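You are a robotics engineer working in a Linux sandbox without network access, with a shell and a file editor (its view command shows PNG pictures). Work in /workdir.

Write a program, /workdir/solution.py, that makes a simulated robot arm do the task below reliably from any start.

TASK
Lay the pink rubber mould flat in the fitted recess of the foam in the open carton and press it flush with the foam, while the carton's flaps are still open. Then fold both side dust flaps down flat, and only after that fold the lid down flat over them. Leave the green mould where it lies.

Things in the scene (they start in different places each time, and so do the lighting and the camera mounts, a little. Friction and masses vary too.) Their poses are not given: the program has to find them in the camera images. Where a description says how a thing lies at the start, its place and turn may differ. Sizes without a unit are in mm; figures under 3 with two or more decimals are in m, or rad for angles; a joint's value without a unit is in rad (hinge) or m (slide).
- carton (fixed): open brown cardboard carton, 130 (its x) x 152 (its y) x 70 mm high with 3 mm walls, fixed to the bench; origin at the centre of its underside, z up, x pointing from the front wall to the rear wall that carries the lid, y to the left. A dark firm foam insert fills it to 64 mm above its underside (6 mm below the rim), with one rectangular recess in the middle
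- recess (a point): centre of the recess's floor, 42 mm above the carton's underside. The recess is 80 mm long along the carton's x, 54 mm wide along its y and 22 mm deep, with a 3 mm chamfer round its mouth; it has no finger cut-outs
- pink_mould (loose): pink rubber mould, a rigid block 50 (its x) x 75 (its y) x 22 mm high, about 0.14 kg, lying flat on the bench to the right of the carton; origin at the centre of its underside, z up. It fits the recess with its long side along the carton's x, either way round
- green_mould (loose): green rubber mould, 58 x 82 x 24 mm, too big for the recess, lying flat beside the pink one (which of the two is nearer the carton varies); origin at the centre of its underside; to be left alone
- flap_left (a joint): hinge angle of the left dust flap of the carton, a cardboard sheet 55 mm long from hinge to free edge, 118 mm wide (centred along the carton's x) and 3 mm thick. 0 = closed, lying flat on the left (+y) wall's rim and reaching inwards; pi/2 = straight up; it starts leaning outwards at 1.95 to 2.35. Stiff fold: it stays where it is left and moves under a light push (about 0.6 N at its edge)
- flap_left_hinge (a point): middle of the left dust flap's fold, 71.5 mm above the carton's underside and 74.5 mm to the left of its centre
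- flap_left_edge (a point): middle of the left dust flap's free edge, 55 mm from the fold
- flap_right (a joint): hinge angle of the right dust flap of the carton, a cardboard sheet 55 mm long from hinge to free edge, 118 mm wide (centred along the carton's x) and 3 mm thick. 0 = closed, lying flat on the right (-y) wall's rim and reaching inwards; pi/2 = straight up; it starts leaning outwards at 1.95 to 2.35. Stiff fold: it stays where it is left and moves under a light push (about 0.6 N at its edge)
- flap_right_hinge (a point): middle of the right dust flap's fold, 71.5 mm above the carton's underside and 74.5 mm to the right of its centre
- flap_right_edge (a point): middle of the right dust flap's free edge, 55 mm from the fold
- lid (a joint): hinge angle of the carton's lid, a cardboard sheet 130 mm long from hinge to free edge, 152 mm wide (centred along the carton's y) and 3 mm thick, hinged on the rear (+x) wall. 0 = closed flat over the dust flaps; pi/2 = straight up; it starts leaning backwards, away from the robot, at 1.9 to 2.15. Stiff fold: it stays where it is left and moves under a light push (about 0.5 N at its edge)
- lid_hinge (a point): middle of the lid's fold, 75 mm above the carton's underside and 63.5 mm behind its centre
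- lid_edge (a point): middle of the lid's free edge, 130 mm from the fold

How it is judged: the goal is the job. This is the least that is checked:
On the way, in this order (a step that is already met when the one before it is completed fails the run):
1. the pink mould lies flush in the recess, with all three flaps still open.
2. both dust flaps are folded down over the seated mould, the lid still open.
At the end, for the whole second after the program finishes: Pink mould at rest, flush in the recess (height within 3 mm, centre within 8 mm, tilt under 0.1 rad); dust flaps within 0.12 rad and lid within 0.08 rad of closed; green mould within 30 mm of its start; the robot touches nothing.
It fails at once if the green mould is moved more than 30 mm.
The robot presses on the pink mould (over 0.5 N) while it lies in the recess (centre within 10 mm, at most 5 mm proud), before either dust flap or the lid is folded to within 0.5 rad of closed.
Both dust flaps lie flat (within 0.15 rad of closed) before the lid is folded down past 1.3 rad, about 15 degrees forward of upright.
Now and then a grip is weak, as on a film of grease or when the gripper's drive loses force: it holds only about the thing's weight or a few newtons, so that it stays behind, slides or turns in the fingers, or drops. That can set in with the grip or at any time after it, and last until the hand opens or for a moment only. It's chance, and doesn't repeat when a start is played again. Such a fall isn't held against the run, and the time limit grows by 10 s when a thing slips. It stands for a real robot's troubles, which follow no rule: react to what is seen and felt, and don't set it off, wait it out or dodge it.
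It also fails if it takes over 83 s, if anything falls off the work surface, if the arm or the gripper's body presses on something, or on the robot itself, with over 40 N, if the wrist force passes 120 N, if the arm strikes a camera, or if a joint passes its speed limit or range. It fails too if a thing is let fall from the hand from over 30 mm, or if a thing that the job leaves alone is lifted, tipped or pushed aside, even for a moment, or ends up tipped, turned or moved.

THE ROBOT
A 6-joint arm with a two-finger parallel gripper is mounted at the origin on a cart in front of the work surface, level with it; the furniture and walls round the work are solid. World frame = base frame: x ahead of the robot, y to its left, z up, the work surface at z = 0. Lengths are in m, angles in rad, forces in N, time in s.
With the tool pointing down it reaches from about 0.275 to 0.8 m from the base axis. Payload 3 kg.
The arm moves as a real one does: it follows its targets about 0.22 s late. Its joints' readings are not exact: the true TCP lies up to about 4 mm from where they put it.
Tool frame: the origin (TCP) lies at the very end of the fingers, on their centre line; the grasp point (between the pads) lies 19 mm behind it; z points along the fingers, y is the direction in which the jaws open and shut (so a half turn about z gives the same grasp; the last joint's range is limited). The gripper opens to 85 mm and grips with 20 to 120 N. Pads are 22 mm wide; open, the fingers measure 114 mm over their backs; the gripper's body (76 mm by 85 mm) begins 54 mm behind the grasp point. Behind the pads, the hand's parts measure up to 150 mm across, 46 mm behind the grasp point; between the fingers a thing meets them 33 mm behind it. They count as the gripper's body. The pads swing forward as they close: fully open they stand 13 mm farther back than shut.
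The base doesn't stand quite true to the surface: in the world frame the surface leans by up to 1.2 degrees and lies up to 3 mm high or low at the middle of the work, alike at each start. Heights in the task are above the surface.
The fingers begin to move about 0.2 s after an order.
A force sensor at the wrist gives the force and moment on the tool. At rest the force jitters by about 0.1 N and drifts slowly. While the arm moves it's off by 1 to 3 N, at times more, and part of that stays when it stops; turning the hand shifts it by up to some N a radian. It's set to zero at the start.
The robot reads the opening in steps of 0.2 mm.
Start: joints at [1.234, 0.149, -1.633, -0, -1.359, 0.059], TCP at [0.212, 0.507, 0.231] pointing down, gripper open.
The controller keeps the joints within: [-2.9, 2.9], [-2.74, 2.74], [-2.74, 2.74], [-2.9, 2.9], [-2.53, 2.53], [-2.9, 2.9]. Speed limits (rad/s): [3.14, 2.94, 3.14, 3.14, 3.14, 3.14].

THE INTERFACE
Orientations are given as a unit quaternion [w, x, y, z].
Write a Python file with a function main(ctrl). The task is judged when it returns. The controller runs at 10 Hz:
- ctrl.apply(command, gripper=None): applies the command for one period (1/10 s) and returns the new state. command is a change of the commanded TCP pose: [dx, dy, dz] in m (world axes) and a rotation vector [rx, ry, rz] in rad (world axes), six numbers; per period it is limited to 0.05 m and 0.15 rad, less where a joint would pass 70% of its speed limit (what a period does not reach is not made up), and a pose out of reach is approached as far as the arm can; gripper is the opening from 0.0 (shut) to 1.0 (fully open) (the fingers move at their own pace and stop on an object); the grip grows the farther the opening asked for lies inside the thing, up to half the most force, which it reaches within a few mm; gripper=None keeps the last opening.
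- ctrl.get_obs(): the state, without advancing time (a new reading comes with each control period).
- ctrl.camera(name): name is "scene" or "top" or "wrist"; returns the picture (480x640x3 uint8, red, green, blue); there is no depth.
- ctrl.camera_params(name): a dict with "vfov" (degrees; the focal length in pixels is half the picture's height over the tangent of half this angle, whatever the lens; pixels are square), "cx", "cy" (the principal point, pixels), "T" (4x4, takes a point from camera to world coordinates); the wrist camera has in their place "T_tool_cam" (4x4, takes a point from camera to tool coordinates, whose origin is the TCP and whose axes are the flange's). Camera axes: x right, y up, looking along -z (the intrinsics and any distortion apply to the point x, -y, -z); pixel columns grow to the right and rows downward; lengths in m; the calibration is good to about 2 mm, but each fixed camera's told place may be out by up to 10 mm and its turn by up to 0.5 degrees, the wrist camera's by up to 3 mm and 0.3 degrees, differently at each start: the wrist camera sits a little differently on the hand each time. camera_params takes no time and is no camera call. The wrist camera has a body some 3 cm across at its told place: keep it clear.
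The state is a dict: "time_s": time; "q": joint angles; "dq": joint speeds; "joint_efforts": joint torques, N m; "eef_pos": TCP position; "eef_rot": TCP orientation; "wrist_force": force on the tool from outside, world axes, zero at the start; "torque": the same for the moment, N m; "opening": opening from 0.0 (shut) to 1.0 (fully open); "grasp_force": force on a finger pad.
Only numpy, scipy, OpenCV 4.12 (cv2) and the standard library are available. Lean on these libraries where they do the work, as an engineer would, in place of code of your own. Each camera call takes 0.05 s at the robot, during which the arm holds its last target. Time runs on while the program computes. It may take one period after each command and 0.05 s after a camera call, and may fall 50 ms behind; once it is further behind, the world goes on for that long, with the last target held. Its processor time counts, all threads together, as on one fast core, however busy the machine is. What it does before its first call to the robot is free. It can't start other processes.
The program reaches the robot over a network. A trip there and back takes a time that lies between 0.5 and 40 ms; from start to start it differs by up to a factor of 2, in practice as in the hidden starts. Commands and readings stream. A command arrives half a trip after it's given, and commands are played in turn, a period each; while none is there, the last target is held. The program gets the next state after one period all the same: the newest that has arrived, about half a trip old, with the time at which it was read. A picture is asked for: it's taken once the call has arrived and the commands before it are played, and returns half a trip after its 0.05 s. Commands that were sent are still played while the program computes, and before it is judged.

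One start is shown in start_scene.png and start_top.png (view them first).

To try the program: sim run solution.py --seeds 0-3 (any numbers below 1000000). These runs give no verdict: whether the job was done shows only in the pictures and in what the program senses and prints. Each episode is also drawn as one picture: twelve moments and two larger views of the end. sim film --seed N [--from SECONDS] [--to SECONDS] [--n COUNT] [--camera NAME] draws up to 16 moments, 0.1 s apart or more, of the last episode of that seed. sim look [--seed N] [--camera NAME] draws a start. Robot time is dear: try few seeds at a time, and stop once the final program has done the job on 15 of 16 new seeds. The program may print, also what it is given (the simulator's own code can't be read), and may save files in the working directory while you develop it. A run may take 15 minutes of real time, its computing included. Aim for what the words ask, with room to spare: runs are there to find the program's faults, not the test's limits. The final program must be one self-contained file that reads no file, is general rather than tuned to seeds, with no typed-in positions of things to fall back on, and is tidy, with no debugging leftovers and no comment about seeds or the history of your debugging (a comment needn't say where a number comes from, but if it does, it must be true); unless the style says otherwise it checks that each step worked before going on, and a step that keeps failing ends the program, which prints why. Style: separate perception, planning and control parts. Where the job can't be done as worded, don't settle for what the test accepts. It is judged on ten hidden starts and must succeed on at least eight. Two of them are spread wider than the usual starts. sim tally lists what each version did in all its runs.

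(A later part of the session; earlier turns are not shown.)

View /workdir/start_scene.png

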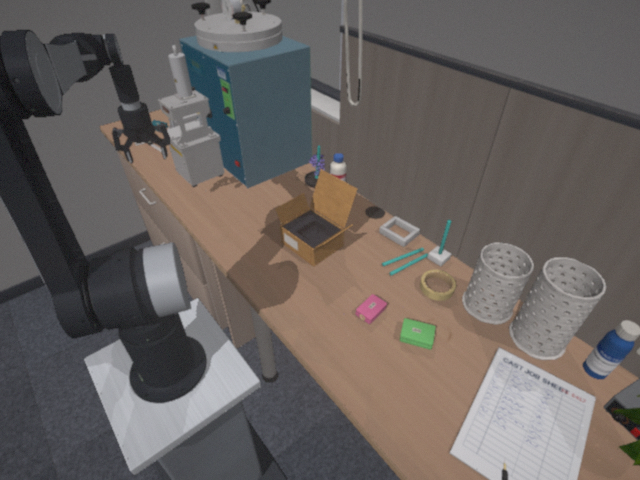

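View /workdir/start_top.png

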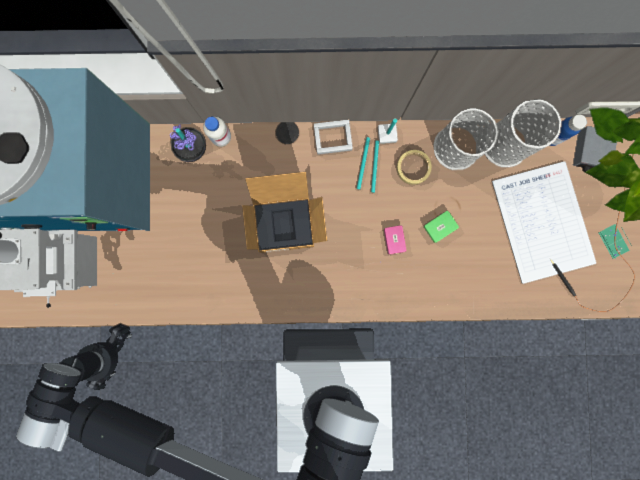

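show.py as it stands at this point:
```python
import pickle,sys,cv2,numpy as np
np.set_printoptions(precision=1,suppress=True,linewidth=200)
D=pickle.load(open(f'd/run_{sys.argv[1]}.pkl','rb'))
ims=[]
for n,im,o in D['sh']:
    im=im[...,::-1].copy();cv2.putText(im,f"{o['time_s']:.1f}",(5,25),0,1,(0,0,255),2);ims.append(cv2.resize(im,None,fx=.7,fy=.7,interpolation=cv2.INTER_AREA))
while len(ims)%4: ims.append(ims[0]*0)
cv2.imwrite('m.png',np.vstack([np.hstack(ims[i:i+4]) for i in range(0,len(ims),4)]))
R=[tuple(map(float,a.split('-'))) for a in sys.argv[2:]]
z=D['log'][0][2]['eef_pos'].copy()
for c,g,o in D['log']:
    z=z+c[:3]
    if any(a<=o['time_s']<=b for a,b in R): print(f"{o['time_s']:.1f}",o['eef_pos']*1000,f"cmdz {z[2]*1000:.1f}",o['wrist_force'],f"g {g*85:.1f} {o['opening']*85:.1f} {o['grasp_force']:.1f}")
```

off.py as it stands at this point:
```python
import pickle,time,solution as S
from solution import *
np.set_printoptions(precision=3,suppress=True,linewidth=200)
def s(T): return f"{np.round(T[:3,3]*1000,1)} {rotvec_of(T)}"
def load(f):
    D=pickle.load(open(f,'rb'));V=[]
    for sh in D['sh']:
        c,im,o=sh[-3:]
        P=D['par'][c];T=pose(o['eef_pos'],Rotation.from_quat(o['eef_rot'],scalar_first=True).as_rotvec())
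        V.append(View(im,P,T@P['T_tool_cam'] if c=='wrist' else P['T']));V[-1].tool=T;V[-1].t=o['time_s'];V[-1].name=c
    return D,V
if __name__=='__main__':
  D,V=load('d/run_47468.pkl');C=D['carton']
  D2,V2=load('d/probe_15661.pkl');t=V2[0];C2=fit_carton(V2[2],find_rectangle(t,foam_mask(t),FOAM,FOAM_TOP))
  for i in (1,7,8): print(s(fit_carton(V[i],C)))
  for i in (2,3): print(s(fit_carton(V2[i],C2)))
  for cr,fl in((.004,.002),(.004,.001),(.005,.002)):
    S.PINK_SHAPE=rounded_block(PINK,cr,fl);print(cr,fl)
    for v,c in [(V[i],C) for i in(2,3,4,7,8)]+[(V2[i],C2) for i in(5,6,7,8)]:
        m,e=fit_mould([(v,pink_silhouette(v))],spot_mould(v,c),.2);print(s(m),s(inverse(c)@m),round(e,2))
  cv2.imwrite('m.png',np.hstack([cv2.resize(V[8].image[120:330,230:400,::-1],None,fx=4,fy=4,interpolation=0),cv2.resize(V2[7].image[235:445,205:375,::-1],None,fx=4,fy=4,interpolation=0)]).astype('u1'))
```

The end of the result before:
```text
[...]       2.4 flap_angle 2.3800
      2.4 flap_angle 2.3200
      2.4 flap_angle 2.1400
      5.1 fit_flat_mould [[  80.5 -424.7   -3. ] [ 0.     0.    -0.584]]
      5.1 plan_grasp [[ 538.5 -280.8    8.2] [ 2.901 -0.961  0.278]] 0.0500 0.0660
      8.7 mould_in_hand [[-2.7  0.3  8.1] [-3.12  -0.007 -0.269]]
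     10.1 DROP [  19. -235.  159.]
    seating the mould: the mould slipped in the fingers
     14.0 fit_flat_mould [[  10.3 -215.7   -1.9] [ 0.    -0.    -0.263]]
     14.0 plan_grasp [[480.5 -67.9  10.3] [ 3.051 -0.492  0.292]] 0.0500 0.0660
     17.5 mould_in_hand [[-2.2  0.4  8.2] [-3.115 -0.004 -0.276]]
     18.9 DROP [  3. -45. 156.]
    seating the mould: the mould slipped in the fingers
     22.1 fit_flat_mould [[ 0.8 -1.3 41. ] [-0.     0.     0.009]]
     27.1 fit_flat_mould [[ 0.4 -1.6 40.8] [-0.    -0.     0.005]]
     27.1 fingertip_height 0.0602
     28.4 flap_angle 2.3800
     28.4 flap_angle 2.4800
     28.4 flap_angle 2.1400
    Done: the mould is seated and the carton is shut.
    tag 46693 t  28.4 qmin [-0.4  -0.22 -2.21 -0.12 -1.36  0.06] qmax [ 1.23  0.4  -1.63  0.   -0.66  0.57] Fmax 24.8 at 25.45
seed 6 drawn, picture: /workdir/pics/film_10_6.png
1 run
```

```bash
cd /workdir; python3 show.py 23592 17.5-25 | awk 'NR%2==0'; python3 -c "
import cv2;cv2.imwrite('m2.png',cv2.imread('m.png')[336:1680])"; python3 show.py 46693 9.8-11.5
```

View /workdir/m2.png

View /workdir/m.png

```text
17.7 [501.9 213.8  71.9] cmdz 61.2 [ 1.  -0.3  0.1] g 85.0 85.0 0.0
17.9 [500.9 210.   63.5] cmdz 58.9 [ 0.1 -0.1  0.1] g 85.0 85.0 0.0
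18.1 [501.1 206.9  60.1] cmdz 58.9 [ 0.2 -0.2  0.4] g 85.0 85.0 0.0
18.3 [501.4 206.1  59.7] cmdz 58.9 [ 0.3 -0.2 -0. ] g 85.0 85.0 0.0
18.5 [501.4 206.   59.6] cmdz 60.1 [ 0.3 -0.1  0.2] g 79.0 85.0 0.0
18.7 [501.5 206.   59.6] cmdz 61.1 [ 0.3 -0.1 -0. ] g 75.0 79.0 0.0
18.9 [501.5 206.   59.6] cmdz 62.1 [ 1.7 -0.2  1.4] g 71.0 75.0 0.8
19.1 [501.4 205.9  60. ] cmdz 62.6 [ 2.3  2.1 17.9] g 69.0 72.7 63.6
19.3 [501.2 205.9  60.3] cmdz 73.3 [3.6 3.3 3.5] g 69.0 72.7 67.9
19.5 [500.3 204.7  65.1] cmdz 76.9 [14.  -1.6 -8. ] g 69.0 72.5 71.3
19.7 [500.2 204.4  70.6] cmdz 85.0 [13.6 -1.9 -7.9] g 69.0 72.5 71.3
19.9 [499.9 204.3  79.3] cmdz 125.6 [13.5 -1.4 -8.5] g 69.0 72.5 71.8
20.1 [497.2 203.  112.5] cmdz 151.7 [ 0.8  0.9 -1.5] g 69.0 72.5 72.6
20.3 [497.1 206.5 139.1] cmdz 151.7 [-0.5  0.3 -1.1] g 69.0 72.5 72.6
20.5 [497.9 209.3 146.9] cmdz 125.3 [-0.1 -1.2 -1.9] g 69.0 72.5 72.6
20.7 [498.2 210.2 131.1] cmdz 84.8 [-0.5 -0.7 -1.2] g 69.0 72.5 72.6
20.9 [498.7 210.7  95.9] cmdz 76.7 [-1.  -0.4 -2.8] g 69.0 72.5 72.6
21.1 [498.8 211.4  80.9] cmdz 76.7 [-0.3  0.3 -2. ] g 69.0 72.5 72.6
21.3 [499.3 211.6  78.6] cmdz 76.7 [-0.1 -0.  -2. ] g 69.0 72.5 72.6
21.6 [499.5 210.9  75.9] cmdz 70.1 [-0.1 -0.3 -1.5] g 69.0 72.5 72.6
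21.8 [500.4 210.   67.3] cmdz 63.5 [-0.6  0.8 -1.5] g 69.0 72.5 72.6
22.0 [501.2 211.   63. ] cmdz 63.5 [-3.7 -3.   1.6] g 69.0 72.5 79.4
22.2 [501.5 211.4  62. ] cmdz 63.5 [-3.7 -6.4  1.4] g 69.0 72.5 79.8
22.4 [501.5 211.4  61.6] cmdz 61.5 [-5.3 -6.5  3.8] g 69.0 72.5 81.5
22.6 [501.5 211.3  61.3] cmdz 64.5 [-7.7 -7.2  6.2] g 69.0 72.5 83.8
22.8 [501.5 211.3  61.3] cmdz 64.5 [-8.  -7.1  5. ] g 85.0 72.5 83.7
23.0 [501.3 212.3  62. ] cmdz 64.5 [-0.   0.2 -0.4] g 85.0 85.0 0.0
23.2 [501.8 212.7  64.6] cmdz 83.2 [ 0.4  0.5 -0.4] g 85.0 85.0 0.0
23.4 [499.9 213.3  78. ] cmdz 97.7 [ 0.5  0.1 -0.2] g 85.0 85.0 0.0
23.6 [501.5 213.8  97.5] cmdz 139.0 [-0.4 -0.2 -1.5] g 85.0 85.0 0.0
23.8 [502. 214. 131.] cmdz 151.7 [ 0.8 -1.6  0.8] g 85.0 85.0 0.0
24.0 [502.1 215.7 154.1] cmdz 151.7 [0.1 0.7 0.3] g 85.0 85.0 0.0
24.2 [497.  216.9 156.4] cmdz 151.7 [ 0.4  0.3 -0.6] g 85.0 85.0 0.0
24.4 [492.5 218.5 156.9] cmdz 151.7 [ 0.4  0.2 -0.9] g 85.0 85.0 0.0
24.6 [488.2 220.3 157.2] cmdz 151.7 [-0.1  1.3 -1.1] g 85.0 85.0 0.0
24.8 [485.  222.8 159.2] cmdz 151.7 [ 0.4 -0.2  1.4] g 85.0 85.0 0.0
9.8 [ 506.9 -151.7  162.7] cmdz 156.7 [-1.  -0.3 -1.3] g 44.0 48.5 61.9
9.9 [ 498.8 -119.5  163. ] cmdz 156.8 [-1.1 -1.6 -2.5] g 44.0 48.5 61.9
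10.1 [490.8 -87.1 163.2] cmdz 156.6 [-0.3 -0.6 -0.1] g 44.0 48.5 61.9
10.2 [485.4 -54.5 163.5] cmdz 156.5 [ 0.9 -1.   0.5] g 56.1 48.5 62.0
10.2 [483.9 -20.  163.4] cmdz 156.4 [ 0.3 -0.3 -0. ] g 56.1 48.5 62.0
10.3 [483.8  13.2 163.7] cmdz 156.3 [-0.1  0.5 -1.1] g 56.1 55.7 0.0
10.4 [482.7  45.7 162.9] cmdz 156.3 [ 0.2  0.9 -0.7] g 44.0 56.1 0.0
10.6 [483.2  72.1 162.5] cmdz 156.3 [ 1.   1.7 -0. ] g 44.0 56.1 0.0
10.7 [483.2  85.6 162.1] cmdz 156.3 [ 0.1 -0.9  0.3] g 44.0 47.8 0.0
10.8 [482.8  91.  160.6] cmdz 156.3 [-0.  -1.1 -0.2] g 44.0 44.1 0.0
10.8 [482.3  93.5 158.8] cmdz 156.3 [ 0.4 -0.6  0.3] g 44.0 44.1 0.0
10.9 [482.   94.7 157.8] cmdz 156.3 [-0.3 -0.7  0.2] g 44.0 44.1 0.0
11.1 [481.9  95.4 157.3] cmdz 156.3 [-0.2 -0.5  0.3] g 44.0 44.1 0.0
11.2 [481.8  96.  157. ] cmdz 156.3 [ 0.3 -0.5  0.2] g 62.0 44.1 0.0
11.3 [481.7  96.1 156.9] cmdz 156.3 [ 0.3 -0.5  0.2] g 62.0 44.1 0.0
11.4 [481.7  96.1 156.8] cmdz 156.3 [ 0.3 -0.6  0.4] g 62.0 52.2 0.0
```

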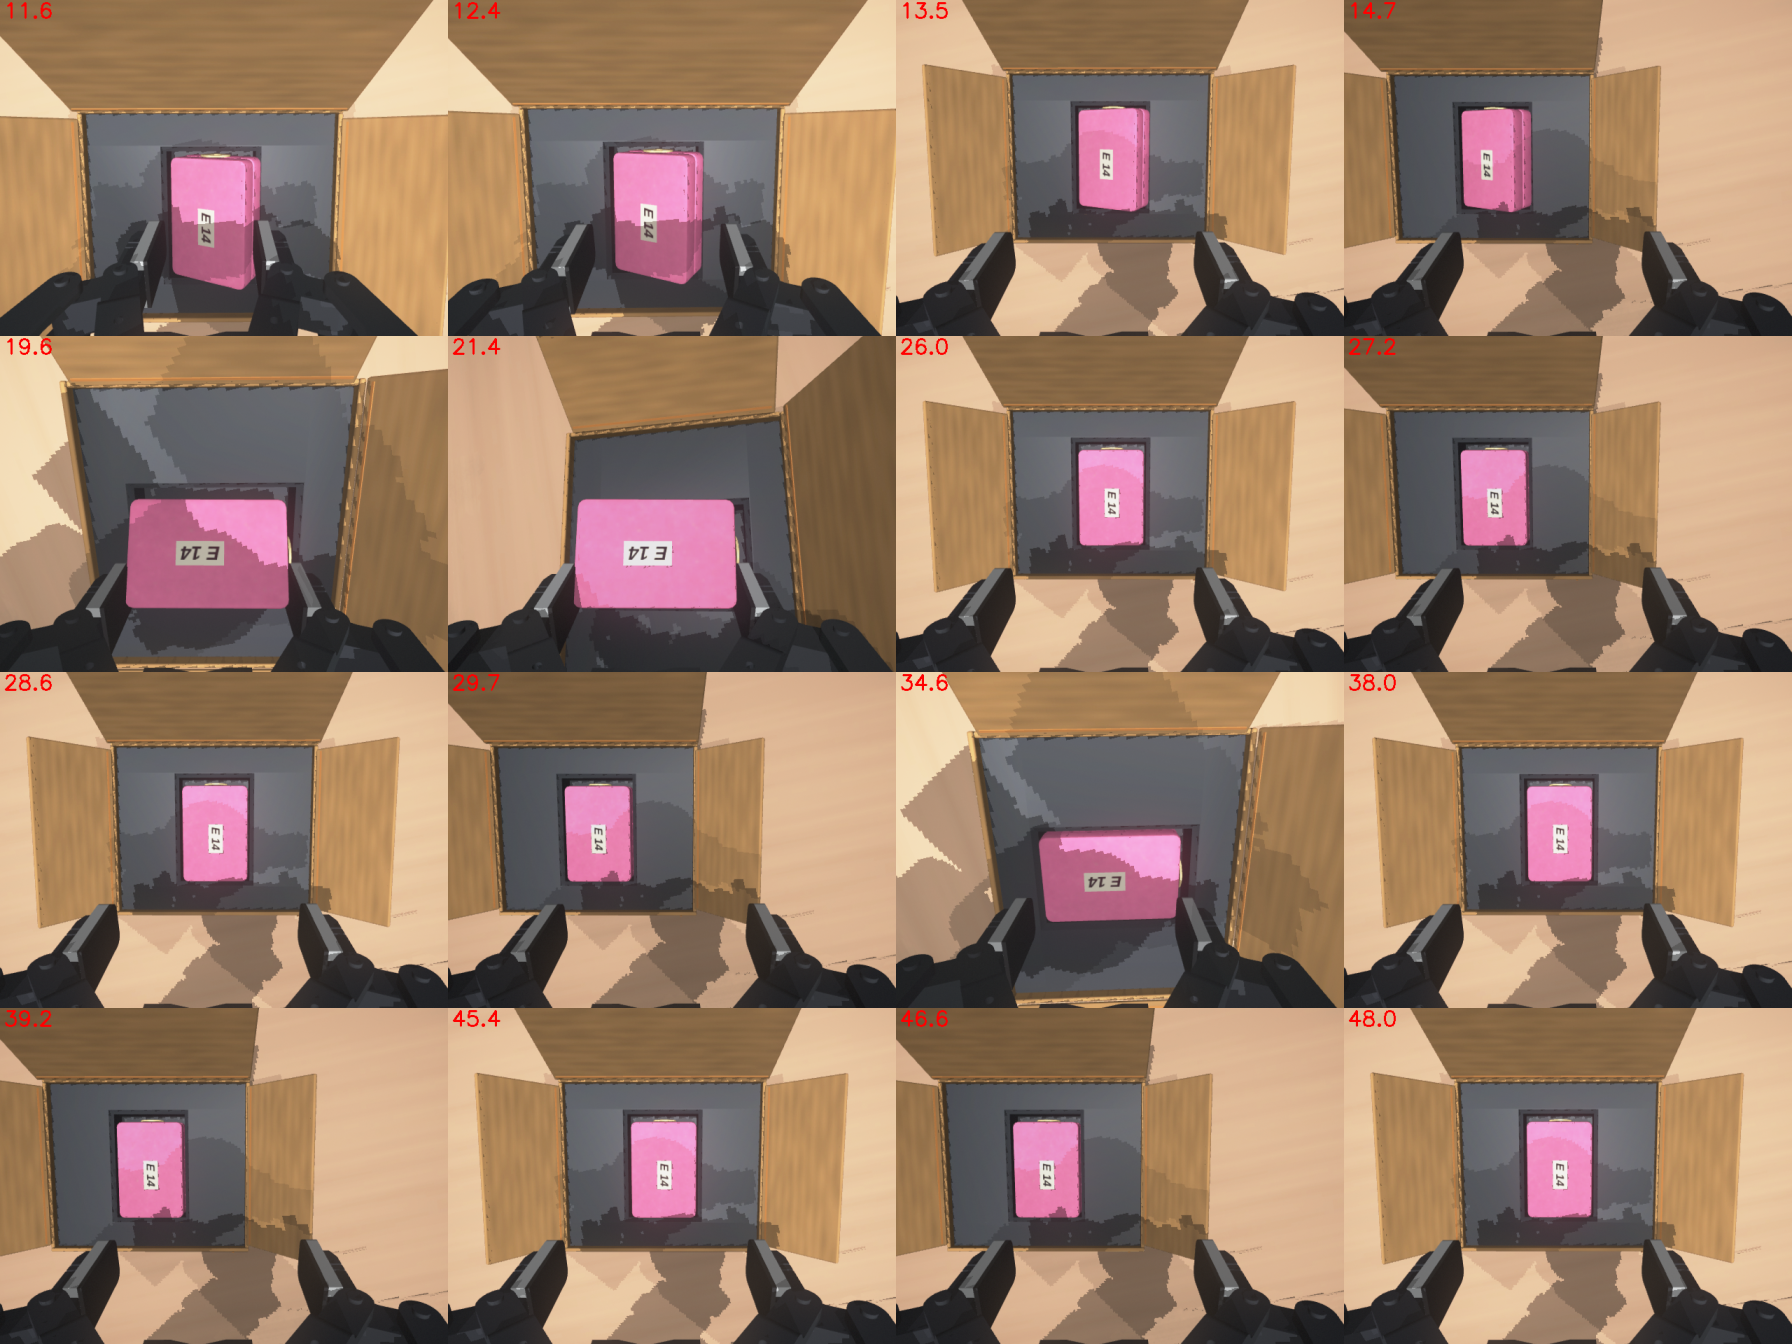

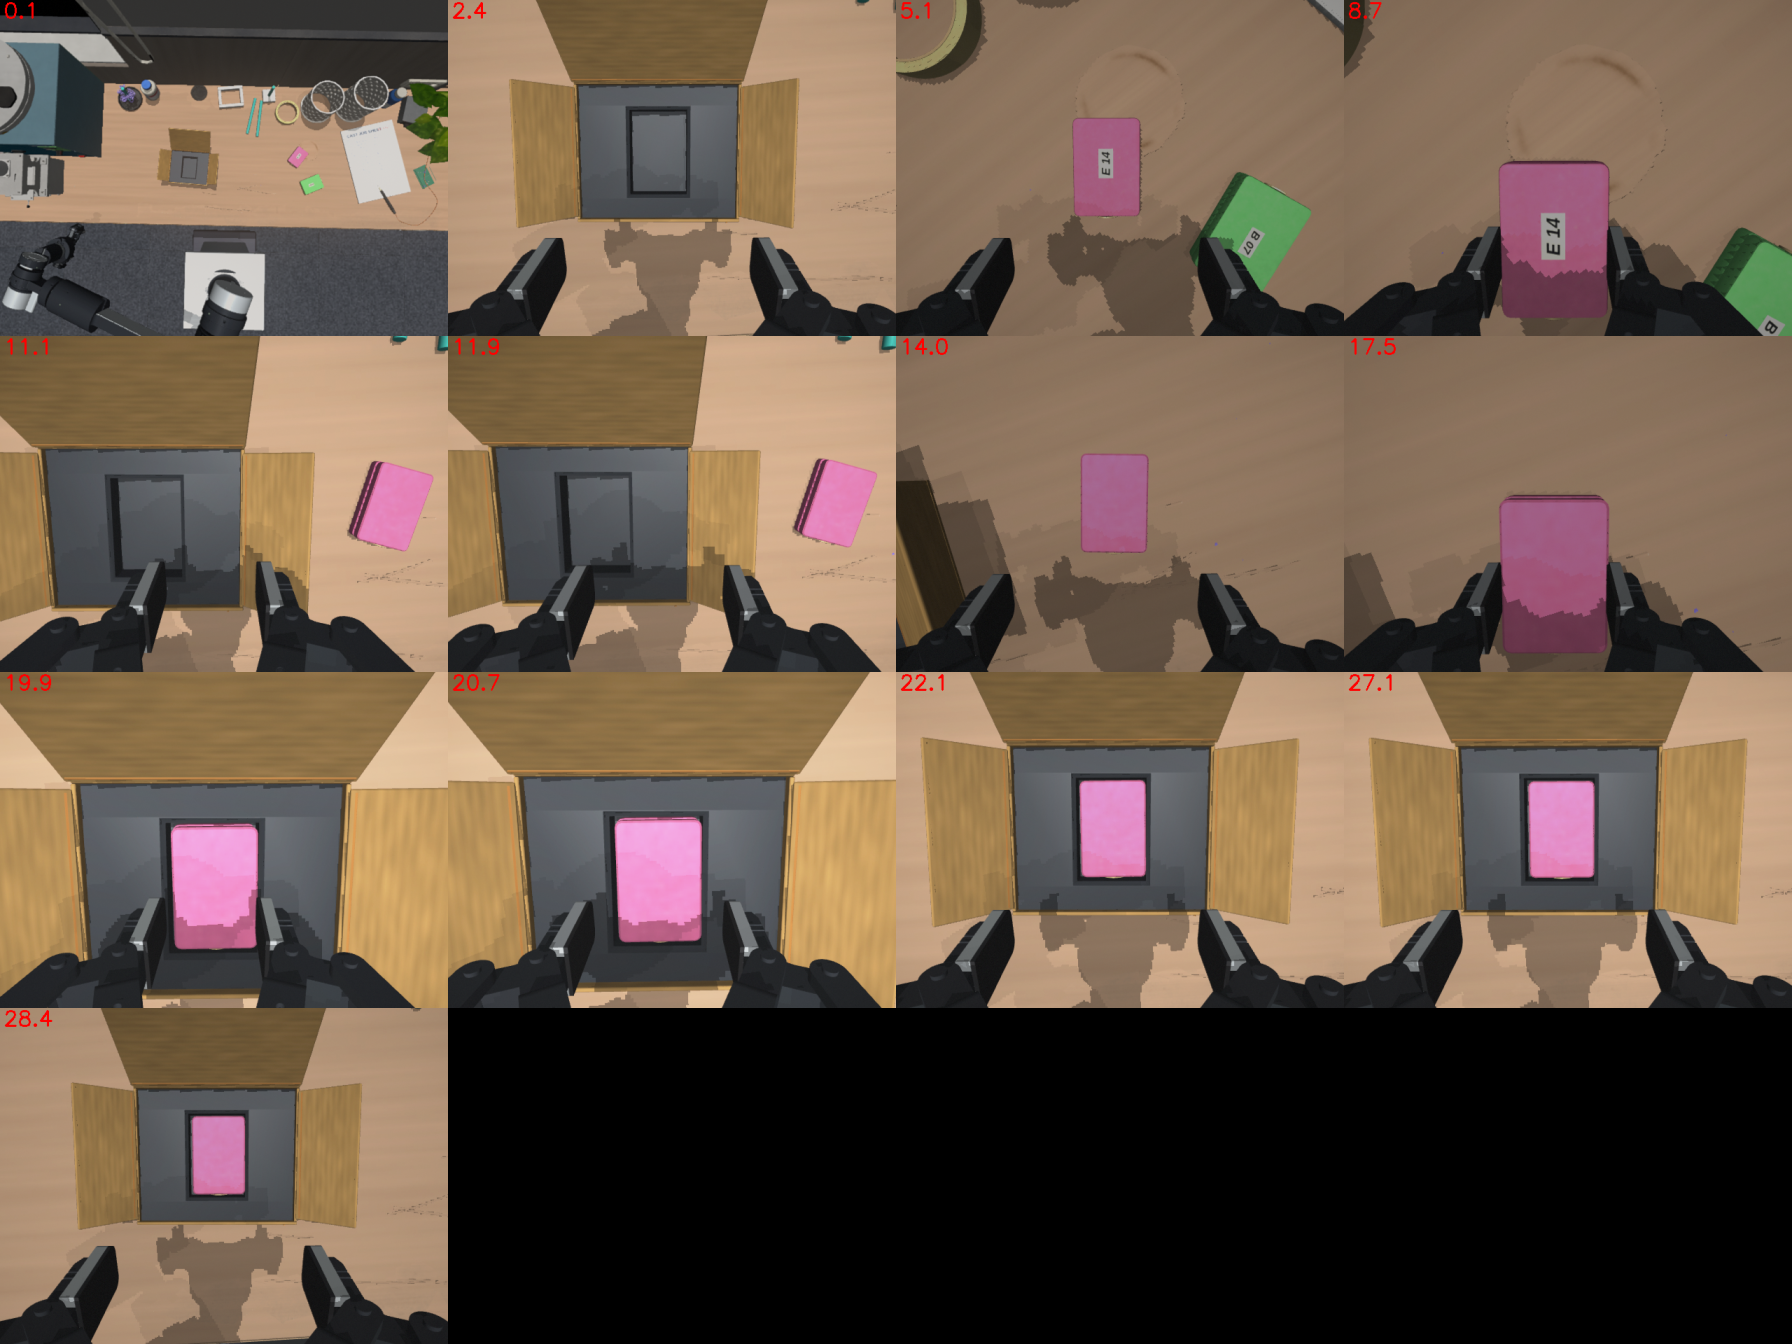

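```bash
cd /workdir; cat > off3.py <<'E'
from off import *
import glob
ims=[]
for f,ts in (('23592',(19.6,26.0,27.2,8.7)),('46693',(14.0,17.5,19.9,22.1))):
    D,V=load(f'd/run_{f}.pkl')
    for t in ts:
        v=min(V,key=lambda v:abs(v.t-t));m=pink_mask(v);im=v.image[...,::-1].astype('u1').copy()
        cv2.drawContours(im,cv2.findContours(m.astype('u1'),cv2.RETR_LIST,1)[0],-1,(0,255,0),1)
        for p in pink_silhouette(v): im[int(p[1]+.5),int(p[0]+.5)]=(255,255,0)
        ims.append(cv2.resize(im[130:480,160:440],None,fx=1.7,fy=1.7,interpolation=0))
        if t==26.0: print(v.image[285:312:2,310].astype(int).tolist())
cv2.imwrite('m.png',np.vstack([np.hstack(ims[:4]),np.hstack(ims[4:])]))
E
python3 off3.py
```

View /workdir/m.png

```text
[[242, 141, 192], [242, 139, 190], [242, 139, 193], [242, 139, 193], [241, 138, 190], [240, 134, 187], [209, 109, 148], [98, 66, 79], [74, 54, 60], [71, 51, 57], [73, 54, 60], [73, 57, 64], [73, 56, 63], [73, 57, 63]]
```

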